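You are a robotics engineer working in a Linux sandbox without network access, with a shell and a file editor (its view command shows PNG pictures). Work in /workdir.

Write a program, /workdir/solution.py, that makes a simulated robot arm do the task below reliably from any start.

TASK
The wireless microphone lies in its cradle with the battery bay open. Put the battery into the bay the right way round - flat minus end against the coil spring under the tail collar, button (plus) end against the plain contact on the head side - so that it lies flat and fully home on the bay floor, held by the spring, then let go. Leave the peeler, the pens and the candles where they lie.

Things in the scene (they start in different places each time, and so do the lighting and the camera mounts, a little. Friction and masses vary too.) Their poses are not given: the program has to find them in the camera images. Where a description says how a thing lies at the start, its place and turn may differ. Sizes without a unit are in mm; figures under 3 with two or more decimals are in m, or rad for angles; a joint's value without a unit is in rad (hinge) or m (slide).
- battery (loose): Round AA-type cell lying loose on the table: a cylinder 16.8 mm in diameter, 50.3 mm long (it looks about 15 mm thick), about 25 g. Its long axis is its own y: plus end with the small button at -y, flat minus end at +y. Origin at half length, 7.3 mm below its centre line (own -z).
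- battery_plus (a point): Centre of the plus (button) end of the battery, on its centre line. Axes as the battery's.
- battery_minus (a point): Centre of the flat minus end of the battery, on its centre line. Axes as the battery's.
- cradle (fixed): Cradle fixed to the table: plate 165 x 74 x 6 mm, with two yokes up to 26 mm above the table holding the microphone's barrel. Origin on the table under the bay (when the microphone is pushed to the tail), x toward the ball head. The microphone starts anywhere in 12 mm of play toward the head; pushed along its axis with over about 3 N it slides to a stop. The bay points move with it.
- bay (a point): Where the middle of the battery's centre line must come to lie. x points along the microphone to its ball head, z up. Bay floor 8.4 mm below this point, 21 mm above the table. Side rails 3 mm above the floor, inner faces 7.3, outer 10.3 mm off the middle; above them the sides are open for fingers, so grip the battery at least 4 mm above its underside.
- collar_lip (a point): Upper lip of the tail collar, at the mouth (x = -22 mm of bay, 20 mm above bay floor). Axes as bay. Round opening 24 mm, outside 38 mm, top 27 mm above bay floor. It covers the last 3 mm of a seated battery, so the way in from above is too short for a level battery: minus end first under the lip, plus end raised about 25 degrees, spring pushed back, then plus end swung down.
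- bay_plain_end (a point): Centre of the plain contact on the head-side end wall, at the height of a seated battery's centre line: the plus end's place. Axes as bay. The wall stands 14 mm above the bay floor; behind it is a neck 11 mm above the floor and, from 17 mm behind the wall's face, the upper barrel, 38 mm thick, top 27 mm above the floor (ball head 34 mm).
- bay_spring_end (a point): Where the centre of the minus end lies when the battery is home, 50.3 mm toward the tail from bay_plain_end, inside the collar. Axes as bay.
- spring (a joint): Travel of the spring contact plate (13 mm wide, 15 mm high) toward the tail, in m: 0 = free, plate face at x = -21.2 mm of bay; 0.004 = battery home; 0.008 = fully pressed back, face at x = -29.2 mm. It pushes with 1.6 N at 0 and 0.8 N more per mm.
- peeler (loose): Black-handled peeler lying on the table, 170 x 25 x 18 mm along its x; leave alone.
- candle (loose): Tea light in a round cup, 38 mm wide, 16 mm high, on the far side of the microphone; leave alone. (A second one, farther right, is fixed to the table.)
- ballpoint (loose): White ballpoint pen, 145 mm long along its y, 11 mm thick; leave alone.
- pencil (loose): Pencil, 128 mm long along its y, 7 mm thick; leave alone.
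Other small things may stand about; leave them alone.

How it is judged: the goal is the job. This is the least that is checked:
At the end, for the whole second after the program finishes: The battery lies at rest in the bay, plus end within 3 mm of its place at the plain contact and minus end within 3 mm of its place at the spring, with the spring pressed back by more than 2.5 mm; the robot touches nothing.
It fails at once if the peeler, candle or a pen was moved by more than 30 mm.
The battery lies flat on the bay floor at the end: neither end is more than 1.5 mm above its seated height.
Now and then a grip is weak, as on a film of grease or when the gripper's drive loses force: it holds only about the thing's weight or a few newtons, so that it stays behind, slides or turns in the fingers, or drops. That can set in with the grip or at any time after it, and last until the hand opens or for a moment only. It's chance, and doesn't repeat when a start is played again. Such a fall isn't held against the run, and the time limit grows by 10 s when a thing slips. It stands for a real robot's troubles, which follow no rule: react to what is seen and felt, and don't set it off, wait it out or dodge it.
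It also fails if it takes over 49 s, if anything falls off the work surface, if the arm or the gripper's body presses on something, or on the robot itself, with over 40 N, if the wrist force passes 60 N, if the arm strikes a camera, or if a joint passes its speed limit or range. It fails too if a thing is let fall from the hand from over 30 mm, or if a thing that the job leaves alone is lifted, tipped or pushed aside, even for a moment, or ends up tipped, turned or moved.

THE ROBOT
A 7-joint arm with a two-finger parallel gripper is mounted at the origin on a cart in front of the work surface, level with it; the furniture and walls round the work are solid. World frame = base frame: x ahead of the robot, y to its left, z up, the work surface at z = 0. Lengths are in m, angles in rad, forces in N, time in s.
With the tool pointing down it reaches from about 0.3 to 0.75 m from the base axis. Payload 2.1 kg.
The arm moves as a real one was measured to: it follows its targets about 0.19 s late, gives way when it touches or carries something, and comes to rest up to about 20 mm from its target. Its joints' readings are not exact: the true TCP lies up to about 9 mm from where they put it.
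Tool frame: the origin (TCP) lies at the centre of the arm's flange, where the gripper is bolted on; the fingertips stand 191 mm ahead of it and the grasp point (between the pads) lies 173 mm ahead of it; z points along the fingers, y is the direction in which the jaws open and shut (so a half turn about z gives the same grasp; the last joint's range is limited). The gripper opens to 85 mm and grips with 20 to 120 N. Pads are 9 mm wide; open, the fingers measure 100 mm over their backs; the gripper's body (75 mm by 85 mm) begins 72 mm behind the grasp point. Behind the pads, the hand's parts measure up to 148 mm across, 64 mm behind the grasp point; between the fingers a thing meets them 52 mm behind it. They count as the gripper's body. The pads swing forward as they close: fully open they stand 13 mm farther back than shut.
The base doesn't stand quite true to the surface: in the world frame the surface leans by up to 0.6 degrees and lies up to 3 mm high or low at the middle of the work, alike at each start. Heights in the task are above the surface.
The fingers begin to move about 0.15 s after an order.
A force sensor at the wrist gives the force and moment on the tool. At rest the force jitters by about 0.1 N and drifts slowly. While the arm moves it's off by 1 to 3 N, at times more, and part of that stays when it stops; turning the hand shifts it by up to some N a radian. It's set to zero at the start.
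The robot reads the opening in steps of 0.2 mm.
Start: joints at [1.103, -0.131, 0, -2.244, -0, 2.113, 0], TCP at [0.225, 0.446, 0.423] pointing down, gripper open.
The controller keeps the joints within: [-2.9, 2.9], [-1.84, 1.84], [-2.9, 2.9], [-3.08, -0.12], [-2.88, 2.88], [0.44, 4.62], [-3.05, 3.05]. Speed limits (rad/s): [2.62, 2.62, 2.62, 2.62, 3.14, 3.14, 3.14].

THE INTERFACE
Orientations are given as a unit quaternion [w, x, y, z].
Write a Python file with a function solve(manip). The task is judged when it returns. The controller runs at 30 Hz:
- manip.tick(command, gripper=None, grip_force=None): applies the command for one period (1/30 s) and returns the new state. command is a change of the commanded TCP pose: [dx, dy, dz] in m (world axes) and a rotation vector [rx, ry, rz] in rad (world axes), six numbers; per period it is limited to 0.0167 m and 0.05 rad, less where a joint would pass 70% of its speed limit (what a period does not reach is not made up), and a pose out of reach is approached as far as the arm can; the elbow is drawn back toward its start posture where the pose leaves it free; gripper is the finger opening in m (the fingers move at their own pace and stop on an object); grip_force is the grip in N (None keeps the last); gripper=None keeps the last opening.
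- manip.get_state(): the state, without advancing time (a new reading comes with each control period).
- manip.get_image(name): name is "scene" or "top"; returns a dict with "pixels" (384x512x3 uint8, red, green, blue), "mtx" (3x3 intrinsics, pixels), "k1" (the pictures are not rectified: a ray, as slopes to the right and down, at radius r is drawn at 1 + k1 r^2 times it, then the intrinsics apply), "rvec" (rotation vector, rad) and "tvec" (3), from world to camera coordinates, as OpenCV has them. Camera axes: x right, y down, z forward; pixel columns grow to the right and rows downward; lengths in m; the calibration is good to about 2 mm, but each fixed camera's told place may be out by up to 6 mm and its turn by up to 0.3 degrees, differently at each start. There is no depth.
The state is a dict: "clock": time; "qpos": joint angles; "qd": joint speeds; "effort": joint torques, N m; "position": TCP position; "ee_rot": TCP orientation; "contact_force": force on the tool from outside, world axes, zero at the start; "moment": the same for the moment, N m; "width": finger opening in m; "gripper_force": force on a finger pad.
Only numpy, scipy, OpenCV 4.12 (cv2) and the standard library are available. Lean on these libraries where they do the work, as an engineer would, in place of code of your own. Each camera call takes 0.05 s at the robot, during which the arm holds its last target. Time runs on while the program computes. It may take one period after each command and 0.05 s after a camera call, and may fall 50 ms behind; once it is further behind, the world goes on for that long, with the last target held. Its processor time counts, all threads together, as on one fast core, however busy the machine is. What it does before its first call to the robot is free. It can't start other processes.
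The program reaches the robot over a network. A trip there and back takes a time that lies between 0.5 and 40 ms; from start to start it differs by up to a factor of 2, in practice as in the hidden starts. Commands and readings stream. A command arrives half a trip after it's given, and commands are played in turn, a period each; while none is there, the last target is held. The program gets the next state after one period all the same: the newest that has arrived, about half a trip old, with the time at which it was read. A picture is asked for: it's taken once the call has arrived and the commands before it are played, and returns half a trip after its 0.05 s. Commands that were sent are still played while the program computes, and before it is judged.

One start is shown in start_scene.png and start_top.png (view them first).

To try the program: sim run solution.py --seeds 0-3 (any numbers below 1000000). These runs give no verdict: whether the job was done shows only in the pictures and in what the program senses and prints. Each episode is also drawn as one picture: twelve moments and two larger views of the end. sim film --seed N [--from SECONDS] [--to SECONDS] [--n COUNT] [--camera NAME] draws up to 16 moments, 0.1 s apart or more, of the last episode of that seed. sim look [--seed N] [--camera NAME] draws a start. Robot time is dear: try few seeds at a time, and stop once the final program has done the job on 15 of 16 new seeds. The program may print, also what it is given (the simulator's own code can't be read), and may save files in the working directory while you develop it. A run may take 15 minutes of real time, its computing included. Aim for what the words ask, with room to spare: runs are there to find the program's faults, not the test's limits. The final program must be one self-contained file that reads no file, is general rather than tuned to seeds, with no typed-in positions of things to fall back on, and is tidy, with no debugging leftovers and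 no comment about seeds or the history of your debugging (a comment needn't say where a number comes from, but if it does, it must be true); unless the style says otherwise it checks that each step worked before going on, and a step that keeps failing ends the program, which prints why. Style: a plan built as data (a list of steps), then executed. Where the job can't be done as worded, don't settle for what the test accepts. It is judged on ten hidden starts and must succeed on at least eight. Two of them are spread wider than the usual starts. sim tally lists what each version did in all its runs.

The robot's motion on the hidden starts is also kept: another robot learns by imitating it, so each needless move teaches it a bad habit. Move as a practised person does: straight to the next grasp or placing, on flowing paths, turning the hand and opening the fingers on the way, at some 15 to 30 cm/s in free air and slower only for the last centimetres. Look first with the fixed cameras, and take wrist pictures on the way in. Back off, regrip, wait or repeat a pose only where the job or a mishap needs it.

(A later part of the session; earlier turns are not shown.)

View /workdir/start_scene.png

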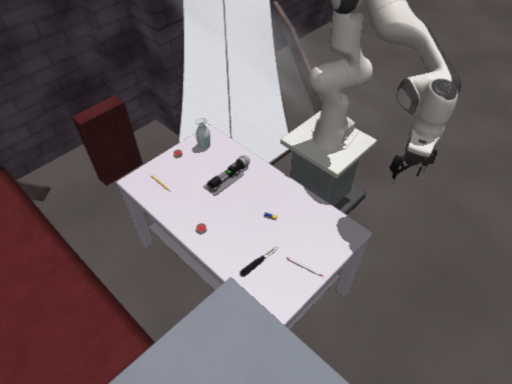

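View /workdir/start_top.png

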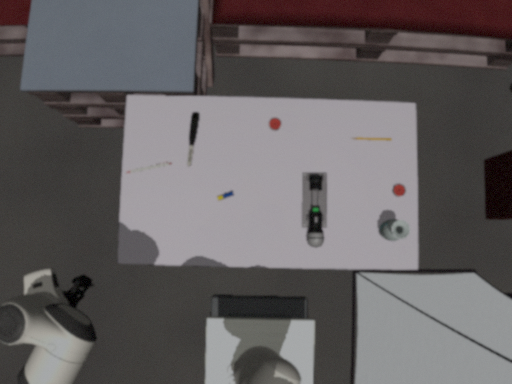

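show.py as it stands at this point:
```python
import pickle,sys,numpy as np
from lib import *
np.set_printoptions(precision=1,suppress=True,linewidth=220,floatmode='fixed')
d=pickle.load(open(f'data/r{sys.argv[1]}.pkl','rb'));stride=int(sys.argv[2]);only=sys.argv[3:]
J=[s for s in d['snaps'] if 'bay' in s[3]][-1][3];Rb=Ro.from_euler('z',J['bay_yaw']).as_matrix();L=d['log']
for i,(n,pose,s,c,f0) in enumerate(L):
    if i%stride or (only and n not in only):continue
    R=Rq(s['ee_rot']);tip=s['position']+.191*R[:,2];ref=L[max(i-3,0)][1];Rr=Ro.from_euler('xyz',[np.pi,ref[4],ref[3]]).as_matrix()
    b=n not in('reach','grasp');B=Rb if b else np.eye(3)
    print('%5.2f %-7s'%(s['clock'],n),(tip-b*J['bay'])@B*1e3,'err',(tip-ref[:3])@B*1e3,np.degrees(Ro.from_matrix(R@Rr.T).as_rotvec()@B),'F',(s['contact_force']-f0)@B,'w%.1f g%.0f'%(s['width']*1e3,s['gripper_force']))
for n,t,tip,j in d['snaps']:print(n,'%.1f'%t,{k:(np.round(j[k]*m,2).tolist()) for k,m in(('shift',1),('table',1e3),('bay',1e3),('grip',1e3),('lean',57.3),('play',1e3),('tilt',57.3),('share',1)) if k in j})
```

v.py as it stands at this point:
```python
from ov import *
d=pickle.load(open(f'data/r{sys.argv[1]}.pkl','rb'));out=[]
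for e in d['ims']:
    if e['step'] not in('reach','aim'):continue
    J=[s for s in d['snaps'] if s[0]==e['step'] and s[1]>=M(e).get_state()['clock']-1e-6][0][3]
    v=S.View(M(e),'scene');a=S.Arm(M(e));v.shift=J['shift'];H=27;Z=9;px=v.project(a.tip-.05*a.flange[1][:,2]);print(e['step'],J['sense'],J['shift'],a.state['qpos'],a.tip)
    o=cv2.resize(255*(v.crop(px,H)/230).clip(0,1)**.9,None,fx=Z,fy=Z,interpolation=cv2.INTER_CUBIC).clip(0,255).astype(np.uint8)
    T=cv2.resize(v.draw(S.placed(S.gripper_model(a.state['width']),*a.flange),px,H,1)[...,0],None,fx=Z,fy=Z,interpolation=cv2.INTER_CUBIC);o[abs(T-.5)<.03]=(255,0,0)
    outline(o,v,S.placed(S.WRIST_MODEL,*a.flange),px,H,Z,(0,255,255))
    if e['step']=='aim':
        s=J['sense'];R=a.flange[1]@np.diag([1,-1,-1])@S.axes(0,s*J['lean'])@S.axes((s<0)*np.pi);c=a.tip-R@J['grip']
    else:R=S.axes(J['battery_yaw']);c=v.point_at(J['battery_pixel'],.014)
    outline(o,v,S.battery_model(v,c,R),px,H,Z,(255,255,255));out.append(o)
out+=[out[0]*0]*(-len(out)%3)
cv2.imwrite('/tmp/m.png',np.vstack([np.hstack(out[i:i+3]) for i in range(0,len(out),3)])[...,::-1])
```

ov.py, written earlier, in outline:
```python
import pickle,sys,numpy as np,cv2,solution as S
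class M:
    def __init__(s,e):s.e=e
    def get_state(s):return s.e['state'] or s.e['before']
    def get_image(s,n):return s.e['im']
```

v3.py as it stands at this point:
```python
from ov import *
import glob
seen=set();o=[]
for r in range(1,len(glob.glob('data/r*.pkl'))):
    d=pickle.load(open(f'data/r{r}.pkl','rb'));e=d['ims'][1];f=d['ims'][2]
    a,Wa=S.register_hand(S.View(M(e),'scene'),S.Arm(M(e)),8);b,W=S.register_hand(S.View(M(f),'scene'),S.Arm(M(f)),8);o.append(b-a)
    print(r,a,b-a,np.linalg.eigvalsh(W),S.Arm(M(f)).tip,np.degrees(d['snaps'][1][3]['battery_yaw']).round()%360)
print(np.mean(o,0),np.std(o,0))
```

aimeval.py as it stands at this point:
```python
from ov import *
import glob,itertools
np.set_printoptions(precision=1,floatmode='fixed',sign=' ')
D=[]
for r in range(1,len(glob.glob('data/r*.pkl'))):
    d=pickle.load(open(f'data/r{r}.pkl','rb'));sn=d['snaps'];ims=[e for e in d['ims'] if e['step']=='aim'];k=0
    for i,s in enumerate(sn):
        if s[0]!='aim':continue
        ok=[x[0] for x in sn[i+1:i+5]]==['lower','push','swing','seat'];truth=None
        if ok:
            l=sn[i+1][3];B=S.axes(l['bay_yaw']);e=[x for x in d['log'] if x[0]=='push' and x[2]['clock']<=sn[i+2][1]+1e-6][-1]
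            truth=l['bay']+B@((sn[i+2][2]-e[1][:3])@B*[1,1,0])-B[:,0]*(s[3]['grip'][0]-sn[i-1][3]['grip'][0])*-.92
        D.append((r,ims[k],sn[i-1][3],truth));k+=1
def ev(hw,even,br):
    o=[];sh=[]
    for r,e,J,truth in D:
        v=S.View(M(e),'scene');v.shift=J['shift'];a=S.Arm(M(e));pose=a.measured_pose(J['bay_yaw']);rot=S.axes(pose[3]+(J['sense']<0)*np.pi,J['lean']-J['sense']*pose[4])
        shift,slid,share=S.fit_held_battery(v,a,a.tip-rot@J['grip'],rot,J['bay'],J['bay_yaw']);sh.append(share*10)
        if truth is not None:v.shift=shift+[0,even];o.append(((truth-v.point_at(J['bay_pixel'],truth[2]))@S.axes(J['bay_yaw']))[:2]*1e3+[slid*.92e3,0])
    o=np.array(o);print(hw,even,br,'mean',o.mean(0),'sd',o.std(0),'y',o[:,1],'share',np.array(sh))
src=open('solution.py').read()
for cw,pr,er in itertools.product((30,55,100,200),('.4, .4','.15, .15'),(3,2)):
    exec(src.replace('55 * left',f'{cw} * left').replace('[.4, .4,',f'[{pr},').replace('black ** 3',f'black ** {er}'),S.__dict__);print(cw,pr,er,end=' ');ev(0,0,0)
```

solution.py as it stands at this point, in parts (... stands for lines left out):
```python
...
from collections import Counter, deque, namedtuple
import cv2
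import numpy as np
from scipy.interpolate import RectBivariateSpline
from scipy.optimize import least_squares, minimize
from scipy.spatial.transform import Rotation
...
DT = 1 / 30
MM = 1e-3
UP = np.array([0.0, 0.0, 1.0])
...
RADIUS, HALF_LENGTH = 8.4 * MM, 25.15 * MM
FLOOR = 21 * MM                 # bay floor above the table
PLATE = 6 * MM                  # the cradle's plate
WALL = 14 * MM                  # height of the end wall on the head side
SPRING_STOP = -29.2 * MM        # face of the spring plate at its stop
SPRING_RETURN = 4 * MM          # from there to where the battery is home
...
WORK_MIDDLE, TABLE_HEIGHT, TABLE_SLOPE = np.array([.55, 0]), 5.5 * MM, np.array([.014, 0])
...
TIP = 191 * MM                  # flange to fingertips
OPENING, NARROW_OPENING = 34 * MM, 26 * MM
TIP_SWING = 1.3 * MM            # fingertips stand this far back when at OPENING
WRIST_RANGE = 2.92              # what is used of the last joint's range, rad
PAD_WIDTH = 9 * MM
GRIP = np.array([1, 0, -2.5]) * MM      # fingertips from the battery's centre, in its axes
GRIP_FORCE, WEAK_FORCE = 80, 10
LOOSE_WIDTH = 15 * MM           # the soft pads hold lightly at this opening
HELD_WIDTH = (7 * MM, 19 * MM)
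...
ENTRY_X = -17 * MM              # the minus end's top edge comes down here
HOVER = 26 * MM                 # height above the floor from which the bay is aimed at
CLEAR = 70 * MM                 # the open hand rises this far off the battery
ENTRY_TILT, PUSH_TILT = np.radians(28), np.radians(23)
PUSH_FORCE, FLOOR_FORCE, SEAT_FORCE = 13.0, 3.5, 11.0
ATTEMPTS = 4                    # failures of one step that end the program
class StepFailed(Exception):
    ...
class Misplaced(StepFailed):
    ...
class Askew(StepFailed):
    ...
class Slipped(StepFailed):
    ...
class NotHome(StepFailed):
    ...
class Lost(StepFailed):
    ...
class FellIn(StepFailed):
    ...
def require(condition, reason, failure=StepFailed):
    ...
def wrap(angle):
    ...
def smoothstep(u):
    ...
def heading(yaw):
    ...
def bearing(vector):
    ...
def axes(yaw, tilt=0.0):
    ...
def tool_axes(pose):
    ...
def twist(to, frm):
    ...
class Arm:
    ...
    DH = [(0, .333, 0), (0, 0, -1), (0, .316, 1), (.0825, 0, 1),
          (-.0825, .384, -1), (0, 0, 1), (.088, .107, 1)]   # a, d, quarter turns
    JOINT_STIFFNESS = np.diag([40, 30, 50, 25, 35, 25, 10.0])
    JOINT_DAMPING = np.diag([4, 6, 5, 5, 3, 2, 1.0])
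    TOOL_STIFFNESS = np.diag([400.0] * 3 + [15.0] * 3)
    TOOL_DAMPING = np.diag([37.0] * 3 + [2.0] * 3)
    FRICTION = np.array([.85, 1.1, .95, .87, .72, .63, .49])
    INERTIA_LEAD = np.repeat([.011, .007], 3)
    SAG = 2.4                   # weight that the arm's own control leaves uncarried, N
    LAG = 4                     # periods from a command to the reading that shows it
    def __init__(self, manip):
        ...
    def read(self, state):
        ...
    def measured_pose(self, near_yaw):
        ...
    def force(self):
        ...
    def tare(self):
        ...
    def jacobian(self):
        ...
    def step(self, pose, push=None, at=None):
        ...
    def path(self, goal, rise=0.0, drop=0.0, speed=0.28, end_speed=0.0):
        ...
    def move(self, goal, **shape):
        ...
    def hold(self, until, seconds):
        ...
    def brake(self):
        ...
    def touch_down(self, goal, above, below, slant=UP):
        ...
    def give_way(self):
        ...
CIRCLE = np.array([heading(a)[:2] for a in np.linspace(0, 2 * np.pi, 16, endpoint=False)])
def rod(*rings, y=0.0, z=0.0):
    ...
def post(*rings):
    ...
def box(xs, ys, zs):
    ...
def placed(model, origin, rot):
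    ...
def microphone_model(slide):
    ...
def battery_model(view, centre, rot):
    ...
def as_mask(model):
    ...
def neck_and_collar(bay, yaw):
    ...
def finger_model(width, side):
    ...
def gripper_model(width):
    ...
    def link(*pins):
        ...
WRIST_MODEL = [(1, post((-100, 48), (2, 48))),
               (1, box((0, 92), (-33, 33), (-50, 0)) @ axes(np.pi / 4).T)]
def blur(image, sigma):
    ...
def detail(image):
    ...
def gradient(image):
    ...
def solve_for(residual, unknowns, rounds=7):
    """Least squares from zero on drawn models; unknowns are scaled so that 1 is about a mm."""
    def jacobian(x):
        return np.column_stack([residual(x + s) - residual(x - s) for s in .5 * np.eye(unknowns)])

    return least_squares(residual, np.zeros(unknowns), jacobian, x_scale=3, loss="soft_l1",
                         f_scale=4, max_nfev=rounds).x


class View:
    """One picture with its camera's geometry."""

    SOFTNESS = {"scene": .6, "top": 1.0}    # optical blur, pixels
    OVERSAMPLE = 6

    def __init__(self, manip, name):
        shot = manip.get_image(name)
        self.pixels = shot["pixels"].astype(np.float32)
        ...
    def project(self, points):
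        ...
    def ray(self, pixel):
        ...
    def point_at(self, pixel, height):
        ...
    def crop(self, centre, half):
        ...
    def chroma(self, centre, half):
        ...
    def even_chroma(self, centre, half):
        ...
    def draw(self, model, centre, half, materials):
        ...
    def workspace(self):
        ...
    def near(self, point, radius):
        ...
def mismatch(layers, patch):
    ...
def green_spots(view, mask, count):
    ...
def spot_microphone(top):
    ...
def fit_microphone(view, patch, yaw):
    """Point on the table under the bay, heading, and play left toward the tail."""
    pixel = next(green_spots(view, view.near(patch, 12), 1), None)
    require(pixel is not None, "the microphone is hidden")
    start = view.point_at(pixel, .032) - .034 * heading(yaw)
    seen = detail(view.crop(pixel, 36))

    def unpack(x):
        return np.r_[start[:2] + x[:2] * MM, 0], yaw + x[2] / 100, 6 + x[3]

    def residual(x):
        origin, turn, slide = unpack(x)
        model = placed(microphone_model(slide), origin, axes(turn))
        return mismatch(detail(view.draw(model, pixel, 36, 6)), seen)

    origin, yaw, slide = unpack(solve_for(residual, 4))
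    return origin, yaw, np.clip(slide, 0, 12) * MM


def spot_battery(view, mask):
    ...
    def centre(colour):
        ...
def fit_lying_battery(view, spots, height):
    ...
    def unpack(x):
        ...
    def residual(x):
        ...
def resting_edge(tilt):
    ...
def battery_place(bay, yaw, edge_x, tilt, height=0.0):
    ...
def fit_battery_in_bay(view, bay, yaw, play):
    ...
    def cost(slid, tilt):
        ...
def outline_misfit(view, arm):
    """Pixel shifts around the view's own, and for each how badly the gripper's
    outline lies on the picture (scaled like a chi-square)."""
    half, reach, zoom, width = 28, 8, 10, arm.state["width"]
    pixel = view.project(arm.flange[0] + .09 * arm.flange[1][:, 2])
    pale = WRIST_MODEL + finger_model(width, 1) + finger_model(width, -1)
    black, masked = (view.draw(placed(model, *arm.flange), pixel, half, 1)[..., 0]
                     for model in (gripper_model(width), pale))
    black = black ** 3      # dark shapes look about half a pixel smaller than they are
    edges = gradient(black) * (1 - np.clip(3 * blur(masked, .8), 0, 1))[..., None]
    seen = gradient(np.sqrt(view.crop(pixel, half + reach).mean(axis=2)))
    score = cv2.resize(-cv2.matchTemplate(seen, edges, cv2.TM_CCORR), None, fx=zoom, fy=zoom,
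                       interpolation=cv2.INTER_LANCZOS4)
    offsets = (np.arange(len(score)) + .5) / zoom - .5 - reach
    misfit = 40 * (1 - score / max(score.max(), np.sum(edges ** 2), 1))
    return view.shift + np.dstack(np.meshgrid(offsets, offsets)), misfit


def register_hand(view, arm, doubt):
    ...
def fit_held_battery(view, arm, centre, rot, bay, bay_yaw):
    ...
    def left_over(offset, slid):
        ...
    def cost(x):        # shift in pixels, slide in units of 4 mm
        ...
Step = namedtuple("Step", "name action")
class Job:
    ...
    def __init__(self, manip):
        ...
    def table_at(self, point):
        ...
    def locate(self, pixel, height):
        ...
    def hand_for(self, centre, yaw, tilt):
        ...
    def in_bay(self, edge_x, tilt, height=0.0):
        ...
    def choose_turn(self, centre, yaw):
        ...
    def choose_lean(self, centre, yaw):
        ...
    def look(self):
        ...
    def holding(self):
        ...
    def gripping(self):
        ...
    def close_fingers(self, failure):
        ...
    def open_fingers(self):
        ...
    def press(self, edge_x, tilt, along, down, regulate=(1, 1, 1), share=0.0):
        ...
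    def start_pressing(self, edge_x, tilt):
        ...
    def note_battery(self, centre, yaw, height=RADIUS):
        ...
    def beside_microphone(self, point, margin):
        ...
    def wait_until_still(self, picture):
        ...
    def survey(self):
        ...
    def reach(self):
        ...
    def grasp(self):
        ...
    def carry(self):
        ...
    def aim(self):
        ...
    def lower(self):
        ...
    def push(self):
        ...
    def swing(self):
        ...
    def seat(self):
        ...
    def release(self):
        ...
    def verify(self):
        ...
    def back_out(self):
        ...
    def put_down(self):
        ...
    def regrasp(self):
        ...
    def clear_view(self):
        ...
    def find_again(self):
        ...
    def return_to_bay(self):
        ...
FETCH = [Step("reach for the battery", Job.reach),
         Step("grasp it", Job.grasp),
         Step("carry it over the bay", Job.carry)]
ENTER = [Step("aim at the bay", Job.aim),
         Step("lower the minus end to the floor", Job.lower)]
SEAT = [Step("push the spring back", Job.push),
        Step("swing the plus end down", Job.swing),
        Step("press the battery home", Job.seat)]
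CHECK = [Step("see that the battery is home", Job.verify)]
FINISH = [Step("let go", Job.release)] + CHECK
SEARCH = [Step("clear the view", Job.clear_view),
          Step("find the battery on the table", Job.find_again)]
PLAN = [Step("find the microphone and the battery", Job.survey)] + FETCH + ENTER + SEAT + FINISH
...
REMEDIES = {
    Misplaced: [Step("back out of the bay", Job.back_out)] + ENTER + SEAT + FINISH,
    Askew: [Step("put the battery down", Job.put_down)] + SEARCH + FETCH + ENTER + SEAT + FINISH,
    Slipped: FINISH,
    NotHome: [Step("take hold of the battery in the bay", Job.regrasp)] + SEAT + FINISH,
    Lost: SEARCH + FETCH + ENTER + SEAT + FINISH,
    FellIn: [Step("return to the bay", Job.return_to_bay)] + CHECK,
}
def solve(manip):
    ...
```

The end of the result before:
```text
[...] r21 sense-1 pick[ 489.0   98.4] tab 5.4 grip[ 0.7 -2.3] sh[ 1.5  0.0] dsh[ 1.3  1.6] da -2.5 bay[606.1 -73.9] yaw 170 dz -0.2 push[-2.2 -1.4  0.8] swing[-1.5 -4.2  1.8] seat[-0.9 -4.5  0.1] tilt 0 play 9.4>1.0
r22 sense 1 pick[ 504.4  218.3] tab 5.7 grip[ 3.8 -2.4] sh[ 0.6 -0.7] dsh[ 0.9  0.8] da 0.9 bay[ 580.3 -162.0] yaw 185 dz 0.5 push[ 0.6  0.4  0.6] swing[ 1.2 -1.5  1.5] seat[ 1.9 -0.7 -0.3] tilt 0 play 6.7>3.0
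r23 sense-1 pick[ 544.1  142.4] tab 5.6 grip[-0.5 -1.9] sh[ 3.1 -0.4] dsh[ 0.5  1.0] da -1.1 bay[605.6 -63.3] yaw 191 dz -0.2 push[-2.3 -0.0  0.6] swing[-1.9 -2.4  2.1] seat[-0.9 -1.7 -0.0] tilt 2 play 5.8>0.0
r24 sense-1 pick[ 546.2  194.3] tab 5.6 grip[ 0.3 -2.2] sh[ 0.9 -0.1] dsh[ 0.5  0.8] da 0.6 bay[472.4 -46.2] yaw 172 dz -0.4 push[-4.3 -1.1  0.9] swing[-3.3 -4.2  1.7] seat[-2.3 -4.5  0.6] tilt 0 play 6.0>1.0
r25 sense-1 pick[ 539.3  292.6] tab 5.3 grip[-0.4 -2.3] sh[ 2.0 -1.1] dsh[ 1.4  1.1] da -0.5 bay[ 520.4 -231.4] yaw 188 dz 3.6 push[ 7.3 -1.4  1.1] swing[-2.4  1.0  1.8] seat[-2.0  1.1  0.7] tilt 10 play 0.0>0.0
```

```bash
cd /workdir; python3 show.py 22 3 grasp | head -22; python3 show.py 25 2 lower push | cut -c1-200; python3 v.py 25
```

View /tmp/m.png

```text
 2.54 grasp   [498.7 218.1  39.9] err [ 1.4  0.9 -0.8] [ 0.0 -0.2  0.4] F [-0.4  0.6  0.3] w34.0 g0
 2.64 grasp   [499.1 217.8  39.9] err [1.5 0.7 0.1] [ 0.1 -0.2  0.3] F [-0.4  0.2  0.8] w34.0 g0
 2.74 grasp   [499.5 217.8  37.2] err [0.8 0.7 2.1] [ 0.2 -0.2  0.1] F [-0.5  0.9  2.2] w34.0 g0
 2.84 grasp   [501.2 217.8  29.9] err [0.7 0.9 3.0] [ 0.3 -0.3  0.1] F [-0.1  1.2  1.6] w34.0 g0
 2.94 grasp   [501.7 216.9  20.9] err [0.1 0.1 2.0] [ 0.2 -0.3  0.1] F [0.3 1.1 0.8] w34.0 g0
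 3.04 grasp   [501.6 216.6  14.4] err [-0.3 -0.2  0.3] [ 0.0 -0.1  0.1] F [-0.3 -0.2  0.6] w34.0 g0
 3.14 grasp   [501.7 217.6  11.0] err [-0.3  0.8 -0.8] [ 0.1 -0.0  0.1] F [-0.1  0.6  0.9] w34.0 g0
 3.24 grasp   [501.9 218.1   9.0] err [ 0.0  1.3 -0.6] [ 0.2 -0.0  0.1] F [-0.4  0.3  1.0] w34.0 g0
 3.34 grasp   [502.3 217.4   7.6] err [0.3 0.6 0.3] [ 0.1 -0.1  0.0] F [-0.2  0.5  0.5] w34.0 g0
 3.44 grasp   [502.5 217.0   6.1] err [0.6 0.3 1.0] [ 0.1 -0.1  0.0] F [-0.2  0.2  0.9] w34.0 g0
 3.54 grasp   [502.7 217.0   4.5] err [0.8 0.3 1.6] [ 0.0 -0.2  0.0] F [-1.9  0.4  8.9] w34.0 g5
 3.64 grasp   [502.8 217.1   4.5] err [0.8 0.4 3.8] [ 0.0 -0.2 -0.0] F [-2.9 -0.7  8.9] w34.0 g4
 3.74 grasp   [502.8 217.1   4.9] err [-0.1  0.0  0.1] [ 0.0 -0.1  0.0] F [-1.7 -0.7  2.9] w34.0 g1
 3.84 grasp   [503.8 217.8   5.8] err [ 1.0  0.8 -0.9] [ 0.1 -0.2  0.1] F [-0.8 -0.1  1.0] w34.0 g0
 3.94 grasp   [504.6 218.5   7.7] err [ 1.8  1.4 -1.9] [ 0.2 -0.2  0.1] F [ 0.1 -0.1  0.8] w34.0 g0
 4.04 grasp   [504.8 218.8   9.2] err [ 1.9  1.7 -1.6] [ 0.3 -0.3  0.0] F [-0.2  0.6  0.7] w34.0 g0
 4.14 grasp   [504.6 218.5   9.9] err [ 1.7  1.4 -1.0] [ 0.2 -0.2  0.0] F [-0.2  0.2  0.3] w34.0 g0
 4.24 grasp   [504.4 218.3  10.4] err [ 1.5  1.2 -0.5] [ 0.2 -0.2  0.0] F [-0.1  0.2  0.2] w24.3 g0
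 4.34 grasp   [504.4 218.3  11.0] err [1.6 1.2 0.1] [ 0.2 -0.2  0.0] F [0.1 0.4 0.2] w10.7 g81
survey 0.1 {'shift': [-0.35, -0.05], 'table': 5.5, 'bay': [575.92, -158.05, 35.26], 'play': 6.74}
reach 2.4 {'shift': [0.6, -0.7], 'table': 5.5, 'bay': [575.92, -158.05, 35.26], 'grip': [1.0, 0.0, -2.5], 'lean': 12.0, 'play': 6.74}
grasp 4.3 {'shift': [0.6, -0.7], 'table': 5.66, 'bay': [575.92, -158.05, 35.26], 'grip': [3.77, -0.0, -2.38], 'lean': 11.74, 'play': 6.74}
 6.97 lower   [  4.4 -13.0  33.0] err [-1.9 -0.5 -1.0] [0.0 0.2 0.3] F [-0.5 -2.0  0.6] w10.7 g80
 7.04 lower   [  3.9 -12.4  33.6] err [-2.3  0.0 -0.4] [0.0 0.3 0.3] F [-0.7 -1.1  0.6] w10.7 g80
 7.11 lower   [  4.3 -12.0  33.2] err [-2.1 -0.2  0.5] [-0.1  0.3  0.2] F [-1.0 -1.8  1.1] w10.7 g80
 7.17 lower   [  4.9 -11.4  30.7] err [-1.7 -0.9  1.7] [-0.2  0.3  0.0] F [-0.9 -1.7  1.0] w10.7 g80
 7.24 lower   [ 5.1 -9.8 25.8] err [-1.9 -1.0  2.3] [-0.3  0.4 -0.1] F [-1.3 -1.6  1.0] w10.7 g80
 7.31 lower   [ 6.1 -8.1 20.2] err [-1.0 -0.2  2.1] [-0.2  0.3 -0.1] F [-0.8 -1.4  0.2] w10.7 g80
 7.38 lower   [ 7.4 -7.0 15.8] err [0.2 0.7 1.2] [-0.1  0.1  0.0] F [ 0.4 -0.9 -0.9] w10.7 g80
 7.44 lower   [ 7.9 -6.6 13.0] err [0.7 1.0 0.2] [ 0.0 -0.1  0.1] F [-0.4 -1.9 -0.0] w10.7 g80
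 7.51 lower   [ 8.2 -6.4 11.4] err [1.0 0.1 0.1] [ 0.0 -0.2  0.1] F [ 0.3 -2.7  4.8] w10.7 g80
 7.58 push    [ 7.7 -6.0 11.6] err [ 0.5 -0.5  1.7] [ 0.0 -0.1  0.2] F [ 0.5 -2.6  4.3] w10.7 g80
 7.64 push    [ 7.2 -5.3 11.7] err [-0.0 -0.9  3.3] [-0.0 -0.0  0.2] F [-0.4 -1.2  3.7] w10.7 g80
 7.71 push    [ 7.2 -5.1 11.3] err [-0.8  1.5 -0.1] [-0.0 -0.0  0.1] F [ 0.6 -1.5  5.0] w10.7 g80
 7.78 push    [ 6.8 -5.1 11.2] err [-0.6  1.5 -0.1] [-0.1 -0.0  0.1] F [ 1.3 -1.0  5.1] w10.7 g80
 7.84 push    [ 5.0 -5.4 11.4] err [-1.5  1.2  0.1] [-0.1  0.1  0.1] F [ 1.1 -1.0  3.8] w10.7 g80
 7.91 push    [ 1.8 -6.2 11.4] err [-3.5  0.4  0.3] [-0.0  0.4  0.1] F [ 2.1 -0.3  3.6] w10.7 g80
 7.97 push    [ 1.3 -7.4 11.1] err [-2.5 -0.8  0.2] [-0.1  0.2  0.1] F [ 3.8 -0.6  4.0] w10.7 g80
 8.04 push    [ 1.3 -7.8 10.8] err [-0.8 -1.2  0.1] [-0.2 -0.1  0.1] F [ 3.8 -0.9  4.9] w10.7 g80
 8.11 push    [ 1.2 -7.9 10.8] err [ 0.9 -1.3  0.2] [-0.2 -0.3  0.0] F [ 4.8 -0.7  5.0] w10.7 g80
 8.18 push    [ 1.1 -8.0 10.8] err [ 2.5 -1.4  0.4] [-0.3 -0.5 -0.1] F [ 6.3 -0.7  4.5] w10.7 g80
 8.24 push    [ 0.8 -8.0 10.8] err [ 3.9 -1.4  0.6] [-0.3 -0.6 -0.1] F [ 8.4 -0.8  4.8] w10.7 g80
 8.31 push    [ 0.4 -8.1 10.8] err [ 5.1 -1.5  0.7] [-0.3 -0.7 -0.2] F [10.5 -0.9  4.7] w10.7 g80
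 8.38 push    [ 0.2 -8.1 10.8] err [ 6.1 -1.5  0.9] [-0.3 -0.7 -0.2] F [13.5 -0.5  4.7] w10.7 g80
 8.44 push    [-0.1 -8.1 10.8] err [ 6.8 -1.5  1.0] [-0.3 -0.8 -0.1] F [15.3 -0.3  4.5] w10.7 g80
 8.51 push    [-0.2 -8.1 10.8] err [ 7.2 -1.5  1.1] [-0.3 -0.8 -0.0] F [16.0 -0.7  4.2] w10.7 g80
 9.65 lower   [ 3.4 -5.8 36.2] err [-1.2  0.9 -0.9] [0.2 0.7 0.1] F [ 1.2  0.0 -0.7] w10.7 g80
 9.72 lower   [ 4.4 -5.4 35.5] err [-0.2  1.3 -1.9] [0.2 0.6 0.1] F [ 0.8  0.1 -0.6] w10.7 g80
 9.78 lower   [ 5.3 -5.3 35.0] err [ 0.5  1.3 -2.1] [0.1 0.5 0.1] F [ 0.7  0.1 -0.5] w10.7 g80
 9.85 lower   [ 5.7 -5.6 33.9] err [ 0.3  0.6 -1.3] [0.1 0.4 0.1] F [ 0.8 -0.0 -0.2] w10.7 g80
 9.92 lower   [ 6.7 -6.2 31.3] err [ 0.1 -0.5  0.3] [-0.1  0.2  0.1] F [ 0.5 -0.2  0.1] w10.7 g80
 9.98 lower   [ 7.2 -5.9 27.0] err [-0.8 -0.8  1.6] [-0.1  0.1  0.0] F [ 0.7 -0.0  0.0] w10.7 g80
10.05 lower   [ 7.5 -5.2 21.8] err [-1.4 -0.6  2.0] [-0.1  0.2  0.0] F [ 1.1 -0.1 -0.2] w10.7 g80
10.12 lower   [ 8.2 -4.5 17.1] err [-1.1 -0.1  1.4] [-0.0  0.1  0.0] F [ 0.7 -0.5 -1.1] w10.7 g80
10.18 lower   [ 8.9 -4.1 13.7] err [-0.5  0.2  0.4] [0.0 0.1 0.0] F [ 0.5  0.1 -1.2] w10.7 g80
10.25 lower   [ 9.3 -3.5 11.6] err [-0.1  0.3 -0.1] [0.1 0.0 0.0] F [ 1.3 -1.0  2.5] w10.7 g80
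10.32 lower   [ 9.3 -2.7 11.1] err [-0.1  0.1  0.8] [0.1 0.1 0.0] F [ 0.9 -0.4  2.2] w10.7 g80
10.38 lower   [ 9.0 -1.8 10.9] err [-0.4 -0.1  2.1] [ 0.1  0.2 -0.0] F [0.6 0.1 1.0] w10.7 g80
10.45 lower   [ 9.1 -0.6 10.4] err [-0.3 -0.1  3.1] [ 0.1  0.3 -0.1] F [0.9 0.2 0.7] w10.7 g80
10.52 lower   [9.3 0.7 9.1] err [-0.1  0.2  3.3] [ 0.1  0.3 -0.1] F [ 1.3 -0.3  2.1] w10.7 g80
10.58 lower   [9.5 1.8 8.2] err [0.1 0.2 3.8] [ 0.1  0.2 -0.1] F [ 2.4 -0.9  5.6] w10.7 g80
10.65 push    [9.2 2.5 8.2] err [-0.2 -0.2  5.3] [ 0.1  0.3 -0.1] F [ 2.3 -1.2  5.4] w10.7 g80
10.72 push    [9.1 2.8 8.2] err [-0.3 -1.0  6.7] [ 0.1  0.3 -0.1] F [ 1.8 -0.1  5.7] w10.7 g80
10.78 push    [8.9 3.0 8.3] err [-0.4  4.1  0.2] [ 0.1  0.3 -0.1] F [ 1.8 -0.4  4.9] w10.7 g80
10.85 push    [8.6 2.6 8.3] err [-0.3  3.8  0.3] [ 0.1  0.1 -0.1] F [2.3 1.0 5.4] w10.7 g80
10.92 push    [7.2 1.9 8.3] err [-1.0  3.1  0.4] [0.1 0.0 0.0] F [3.0 0.7 5.1] w10.7 g80
10.98 push    [3.6 2.0 8.5] err [-3.6  3.1  0.7] [0.1 0.3 0.1] F [2.3 0.9 2.9] w10.7 g80
11.05 push    [1.4 2.1 8.6] err [-4.6  3.2  0.9] [0.2 0.3 0.2] F [4.2 0.8 2.7] w10.7 g80
11.12 push    [1.2 2.1 8.3] err [-3.3  3.2  0.8] [0.3 0.2 0.2] F [4.6 0.0 3.2] w10.7 g80
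11.18 push    [1.2 2.1 8.1] err [-1.9  3.2  0.8] [0.3 0.0 0.0] F [4.9 0.4 4.1] w10.7 g80
11.25 push    [1.0 2.0 8.0] err [-0.6  3.1  0.9] [ 0.2 -0.1 -0.1] F [5.3 0.3 3.7] w10.7 g80
11.32 push    [-0.4  2.0  8.0] err [-0.7  3.2  1.1] [ 0.2 -0.0 -0.1] F [7.0 0.2 2.7] w10.7 g80
11.38 push    [-2.7  2.1  8.0] err [-1.7  3.3  1.2] [ 0.3  0.2 -0.1] F [7.3 0.4 3.2] w10.7 g80
11.45 push    [-5.0  2.2  7.8] err [-3.0  3.3  1.1] [ 0.3  0.4 -0.1] F [10.2  0.8  3.5] w10.7 g80
11.52 push    [-6.4  2.2  7.7] err [-3.6  3.3  1.2] [ 0.3  0.4 -0.1] F [12.9  0.1  2.4] w10.7 g80
11.58 push    [-6.5  2.0  7.7] err [-3.3  3.2  1.2] [ 0.3  0.2 -0.1] F [13.2  0.1  2.9] w10.7 g80
survey 0.1 {'shift': [1.05, -0.15], 'table': 5.5, 'bay': [508.61, -224.8, 34.33], 'play': 0.0}
reach 2.4 {'shift': [2.0, -1.1], 'table': 5.5, 'bay': [508.61, -224.8, 34.33], 'grip': [1.0, 0.0, -2.5], 'lean': 11.77, 'play': 0.0}
grasp 4.3 {'shift': [2.0, -1.1], 'table': 5.29, 'bay': [508.61, -224.8, 34.33], 'grip': [-0.39, 0.0, -2.27], 'lean': 11.94, 'play': 0.0}
carry 6.8 {'shift': [2.0, -1.1], 'table': 5.29, 'bay': [518.37, -225.75, 34.25], 'grip': [-0.39, 0.0, -2.27], 'lean': 11.94, 'play': 0.0}
aim 6.8 {'shift': [3.37, 0.0], 'table': 5.29, 'bay': [518.18, -234.36, 34.25], 'grip': [-0.85, 0.0, -2.27], 'lean': 11.94, 'play': 0.0}
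lower 7.5 {'shift': [3.37, 0.0], 'table': 5.29, 'bay': [520.36, -231.37, 37.87], 'grip': [-0.85, 0.0, -2.27], 'lean': 11.94, 'play': 0.0}
push 8.5 {'shift': [3.37, 0.0], 'table': 5.29, 'bay': [520.36, -231.37, 37.87], 'grip': [-0.85, 0.0, -2.27], 'lean': 11.94, 'play': 0.0, 'tilt': 23.0}
back_out 9.5 {'shift': [3.37, 0.0], 'table': 5.29, 'bay': [520.36, -231.37, 37.87], 'grip': [-0.85, 0.0, -2.27], 'lean': 11.94, 'play': 0.0, 'tilt': 23.0}
aim 9.5 {'shift': [3.52, 0.73], 'table': 5.29, 'bay': [515.91, -237.98, 34.22], 'grip': [-1.48, 0.0, -2.27], 'lean': 11.94, 'play': 0.0, 'tilt': 23.0}
lower 10.6 {'shift': [3.52, 0.73], 'table': 5.29, 'bay': [516.3, -237.43, 34.87], 'grip': [-1.48, 0.0, -2.27], 'lean': 11.94, 'play': 0.0, 'tilt': 23.0}
push 11.6 {'shift': [3.52, 0.73], 'table': 5.29, 'bay': [516.3, -237.43, 34.87], 'grip': [-1.48, 0.0, -2.27], 'lean': 11.94, 'play': 0.0, 'tilt': 23.0}
swing 12.6 {'shift': [3.52, 0.73], 'table': 5.29, 'bay': [516.3, -237.43, 34.87], 'grip': [-1.48, 0.0, -2.27], 'lean': 11.94, 'play': 0.0, 'tilt': 23.0}
seat 13.4 {'shift': [3.52, 0.73], 'table': 5.29, 'bay': [516.3, -237.43, 34.87], 'grip': [-1.48, 0.0, -2.27], 'lean': 11.94, 'play': 0.0, 'tilt': 23.0}
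release 14.3 {'shift': [3.74, 0.85], 'table': 5.29, 'bay': [516.46, -238.57, 34.87], 'grip': [-1.48, 0.0, -2.27], 'lean': 11.94, 'play': 0.0, 'tilt': 23.0}
verify 14.4 {'shift': [3.74, 0.85], 'table': 5.29, 'bay': [516.46, -238.57, 34.87], 'grip': [-1.48, 0.0, -2.27], 'lean': 11.94, 'play': 0.0, 'tilt': 10.0}
reach -1 [ 2.  -1.1] [ 0.56  0.43 -0.12 -2.05  0.41  2.49 -1.62] [0.53 0.29 0.04]
aim -1 [3.37 0.  ] [-0.02  0.47 -0.37 -1.9   0.03  2.1  -0.53] [ 0.51 -0.23  0.07]
aim -1 [3.52 0.73] [-0.2   0.45 -0.18 -1.89 -0.06  2.1  -0.47] [ 0.51 -0.23  0.07]
```

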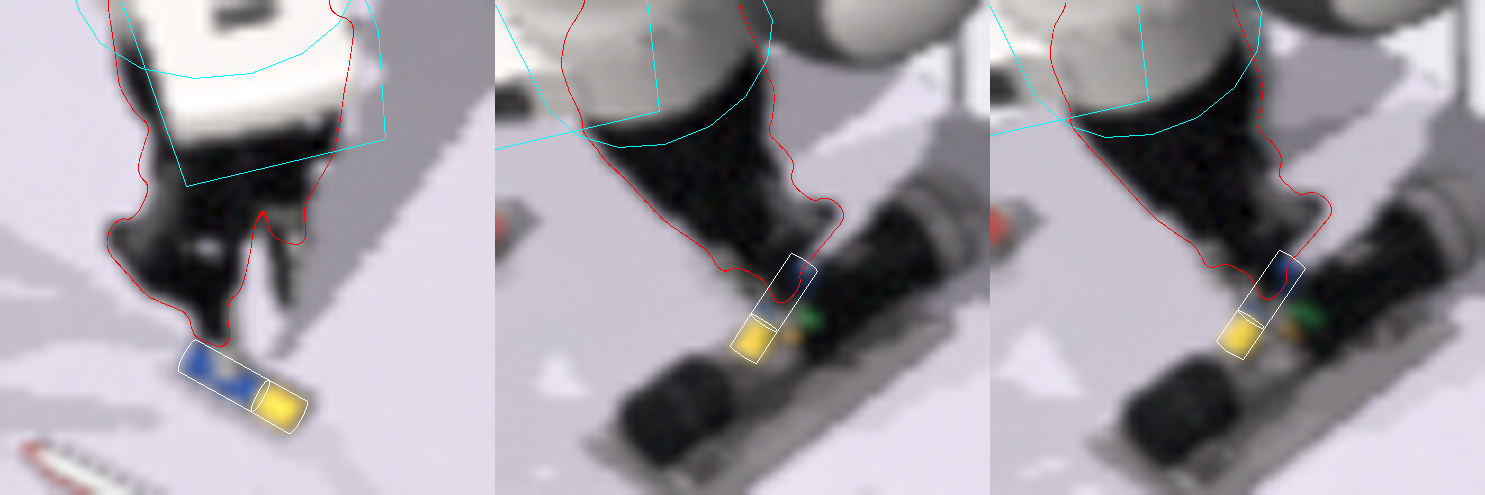

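```bash
cd /workdir; cat > full.py <<'E'
from ov import *
import glob,itertools,types
from multiprocessing import Pool
np.set_printoptions(precision=1,floatmode='fixed',sign=' ',linewidth=250)
D=[]
for r in range(1,len(glob.glob('data/r*.pkl'))):
    if r in(10,11,17,19):continue
    d=pickle.load(open(f'data/r{r}.pkl','rb'));sn=d['snaps'];ims=[e for e in d['ims'] if e['step']=='aim'];k=0;pend=[]
    for i,s in enumerate(sn):
        if s[0]=='grasp':pend=[]
        if s[0]!='aim':continue
        pend.append((ims[k],sn[i-1][3]));k+=1
        if [x[0] for x in sn[i+1:i+5]]==['lower','push','swing','seat']:
            l=sn[i+1][3];B=S.axes(l['bay_yaw']);e=[x for x in d['log'] if x[0]=='push' and x[2]['clock']<=sn[i+2][1]+1e-6][-1]
            truth=l['bay']+B@((sn[i+2][2]-e[1][:3])@B*[1,1,0])
            for im,J in pend:D.append((r,d['ims'][0],d['ims'][1],im,J,truth+B[:,0]*(s[3]['grip'][0]-J['grip'][0])*.92-B[:,0]*l.get('play',l.get('slide'))))
src=open('solution.py').read()
def ev(subs):
    t=src
    for a,b in subs:assert a in t,a;t=t.replace(a,b)
    T=types.ModuleType('t');exec(t,T.__dict__);o=[];c=[]
    for r,top,sc,e,J,truth in D:
        v=T.View(M(sc),'scene');org,yaw,play=T.fit_microphone(v,*T.spot_microphone(T.View(M(top),'top')));bp=v.project(org+[0,0,.0294])
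        v=T.View(M(e),'scene');v.shift=J['shift'];a=T.Arm(M(e));pose=a.measured_pose(J['bay_yaw']);rot=T.axes(pose[3]+(J['sense']<0)*np.pi,J['lean']-J['sense']*pose[4])
        shift,slid,share=T.fit_held_battery(v,a,a.tip-rot@J['grip'],rot,v.point_at(bp,truth[2]),J['bay_yaw']);v.shift=shift
        o.append(((truth-v.point_at(bp,truth[2]))@T.axes(J['bay_yaw']))[:2]*1e3+[slid*.92e3+play*1e3,0])
    o=np.array(o);return f"{[b[-28:] for a,b in subs]}\n   mean{o.mean(0)} sd{o.std(0).round(2)} {o[:,1].std():.2f} {o[:,1]}"
if __name__=='__main__':
    print([d[0] for d in D])
    mic=lambda g:("seen = detail(view.crop(pixel, 36))",f"seen = detail(200*(view.crop(pixel, 36)/200)**{g}/{g**.5})")
    hand=lambda g,er:[("np.sqrt(view.crop(pixel, half + reach).mean(axis=2))",f"(view.crop(pixel, half + reach).mean(axis=2)/150)**{g}*{6/g:.1f}"),("black ** 3",f"black ** {er}")]
    V=[[]]+[[mic(g)] for g in(.5,1.5,2.2)]+[hand(g,er) for g in(1,2.2) for er in(1,2,3)]+[[('"scene": .6',f'"scene": {s}')] for s in(.45,.8)]
    for r in Pool(4).map(ev,V):print(r)
E
OMP_NUM_THREADS=1 python3 full.py
cat > v4.py <<'E'
from ov import *
from solution import *
import glob
for r in(1,2,3,4,6,7,9,13,14,18,20,22,25):
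    d=pickle.load(open(f'data/r{r}.pkl','rb'));v=View(M(d['ims'][1]),'scene');g=v.pixels.mean(2)
    # table edge profile near the robot, against the dark floor
    P=[]
    for y in np.arange(-.05,.12,.0013):
        u=v.project([.37,y,0]).astype(int);col=g[u[1]-8:u[1]+8,u[0]];k=np.argmax(np.diff(col));P.append(col[k-3:k+5] if 3<=k<=11 else None)
    P=np.array([p for p in P if p is not None]);m=np.median(P,0);print(r,m,(m-m[0])/(m[-1]-m[0]))
E
python3 v4.py
```

```text
[1, 2, 3, 4, 5, 6, 7, 8, 9, 12, 13, 14, 16, 18, 20, 21, 22, 23, 24, 25, 25]
[]
   mean[-2.9 -0.2] sd[ 1.2  2.0] 1.96 [-0.4 -1.1 -0.9 -1.0  0.9 -1.4 -1.0  1.2 -0.6 -0.8 -3.5 -1.7 -0.9  0.0 -0.9 -1.4  0.4  0.2 -1.1  6.5  3.2]
['00)**0.5/0.7071067811865476)']
   mean[-2.9  0.2] sd[ 1.3  2.5] 2.49 [-0.0 -0.8 -0.6 -1.5  1.2 -1.1 -1.1  1.4 -0.4 -0.6 -3.2 -1.5 -0.5  0.1 -1.0 -1.6  0.7  0.6 -0.7  8.6  5.4]
['200)**1.5/1.224744871391589)']
   mean[-2.9 -0.5] sd[ 1.1  1.9] 1.93 [-0.6 -1.3 -1.4 -2.4  0.9 -1.8 -1.2  0.8 -0.7 -1.2 -3.5 -2.2 -1.3 -0.4 -0.9 -1.5  0.3  0.2 -1.4  5.9  2.7]
['00)**2.2/1.4832396974191326)']
   mean[-2.8 -0.5] sd[ 1.1  2.1] 2.14 [-0.6 -1.3 -1.6 -2.6  0.7 -1.9 -1.0  0.9 -0.7 -1.6 -3.9 -2.3 -1.4 -0.5 -0.9 -1.6  1.4  0.4 -1.6  6.4  3.1]
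['ch).mean(axis=2)/150)**1*6.0', 'black ** 1']
   mean[-2.9  0.1] sd[ 1.2  2.0] 1.97 [-0.1 -1.0 -0.5 -1.6  1.0 -1.3 -1.1  1.3 -0.4 -0.5 -2.9 -1.3 -0.7  0.6 -0.1 -1.1  0.8  0.3 -0.6  6.7  3.7]
['ch).mean(axis=2)/150)**1*6.0', 'black ** 2']
   mean[-3.0 -0.2] sd[ 1.2  1.9] 1.93 [-0.1 -0.9 -1.2 -1.2  0.9 -1.2 -1.0  1.1 -0.5 -0.8 -3.4 -1.9 -1.4  0.2 -0.9 -0.6  0.1  0.1 -1.2  6.4  3.1]
['ch).mean(axis=2)/150)**1*6.0', 'black ** 3']
   mean[-2.9 -0.3] sd[ 1.2  2.0] 2.02 [-0.4 -1.0 -1.3 -1.4  0.8 -1.5 -1.0  1.4 -0.6 -0.8 -3.6 -2.0 -1.5 -0.2 -1.1 -1.3  0.1  0.0 -1.3  6.6  3.0]
[').mean(axis=2)/150)**2.2*2.7', 'black ** 1']
   mean[-2.9 -0.2] sd[ 1.2  2.1] 2.06 [-0.1 -1.1 -1.0 -1.7  0.9 -1.6 -1.0  1.4 -0.5 -0.7 -3.3 -1.7 -1.4  0.1 -0.9 -0.6  0.6  0.2 -1.4  6.8  3.4]
[').mean(axis=2)/150)**2.2*2.7', 'black ** 2']
   mean[-2.9 -0.6] sd[ 1.1  2.1] 2.06 [-0.7 -1.4 -1.4 -2.1  0.8 -1.7 -1.1  0.8 -0.7 -1.0 -4.0 -2.5 -1.8 -0.6 -1.3 -1.2 -0.1 -0.0 -1.4  6.3  3.1]
[').mean(axis=2)/150)**2.2*2.7', 'black ** 3']
   mean[-2.9 -0.8] sd[ 1.1  2.1] 2.06 [-1.3 -1.5 -1.3 -2.2  0.7 -2.2 -1.5  0.8 -0.9 -1.5 -3.9 -2.7 -1.9 -0.8 -2.0 -1.1 -0.8 -0.1 -1.8  6.0  3.0]
['"scene": 0.45']
   mean[-2.9 -0.2] sd[ 1.1  2.3] 2.31 [-0.3 -0.7 -0.9 -2.1  1.3 -1.4 -1.6  0.9 -0.6 -1.3 -3.7 -1.6 -1.2 -0.4 -0.8 -1.4  0.3  0.6 -0.7  7.5  4.4]
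['"scene": 0.8']
   mean[-3.0 -0.7] sd[ 1.2  1.2] 1.25 [-0.4 -1.1 -1.2 -1.7  0.9 -1.7 -0.9  1.5 -0.5 -0.7 -3.7 -2.1 -1.1  0.1 -1.1 -1.4  0.2 -0.1 -1.1  2.3 -0.8]
1 [205.33 205.   205.33 204.67 206.   205.33 205.33 205.33] [ nan -inf  nan -inf  inf  nan  nan  nan]
2 [212.67 212.67 212.67 212.   213.33 213.   212.67 213.  ] [ 0.  0.  0. -2.  2.  1.  0.  1.]
3 [237.33 236.   235.67 236.33 237.   237.33 237.67 237.67] [ 0. -4. -5. -3. -1.  0.  1.  1.]
4 [220.   220.   220.   219.33 220.67 220.   220.   220.  ] [ nan  nan  nan -inf  inf  nan  nan  nan]
6 [ 97.33 104.   118.67 159.33 230.   237.67 237.67 237.67] [0.   0.05 0.15 0.44 0.95 1.   1.   1.  ]
7 [239. 239. 239. 238. 239. 239. 239. 239.] [ nan  nan  nan -inf  nan  nan  nan  nan]
9 [238.67 238.33 238.33 238.33 239.   238.33 238.33 238.33] [-0.  1.  1.  1. -1.  1.  1.  1.]
13 [218.67 218.33 218.33 218.   219.33 218.67 218.67 218.67] [ nan -inf -inf -inf  inf  nan  nan  nan]
14 [184.67 184.67 184.67 184.   185.33 184.67 184.67 185.  ] [ 0.  0.  0. -2.  2.  0.  0.  1.]
18 [234.33 234.33 234.33 234.   234.67 234.33 234.33 234.  ] [-0. -0. -0.  1. -1. -0. -0.  1.]
20 [241.   241.   240.67 240.67 241.67 241.   241.   241.  ] [ nan  nan -inf -inf  inf  nan  nan  nan]
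22 [189.33 189.   189.67 189.   190.33 189.67 189.33 189.67] [ 0. -1.  1. -1.  3.  1.  0.  1.]
25 [170.67 170.67 171.33 174.67 195.67 199.33 200.   200.  ] [0.   0.   0.02 0.14 0.85 0.98 1.   1.  ]
/workdir/v4.py:10: RuntimeWarning: divide by zero encountered in divide
  P=np.array([p for p in P if p is not None]);m=np.median(P,0);print(r,m,(m-m[0])/(m[-1]-m[0]))
/workdir/v4.py:10: RuntimeWarning: invalid value encountered in divide
  P=np.array([p for p in P if p is not None]);m=np.median(P,0);print(r,m,(m-m[0])/(m[-1]-m[0]))
```

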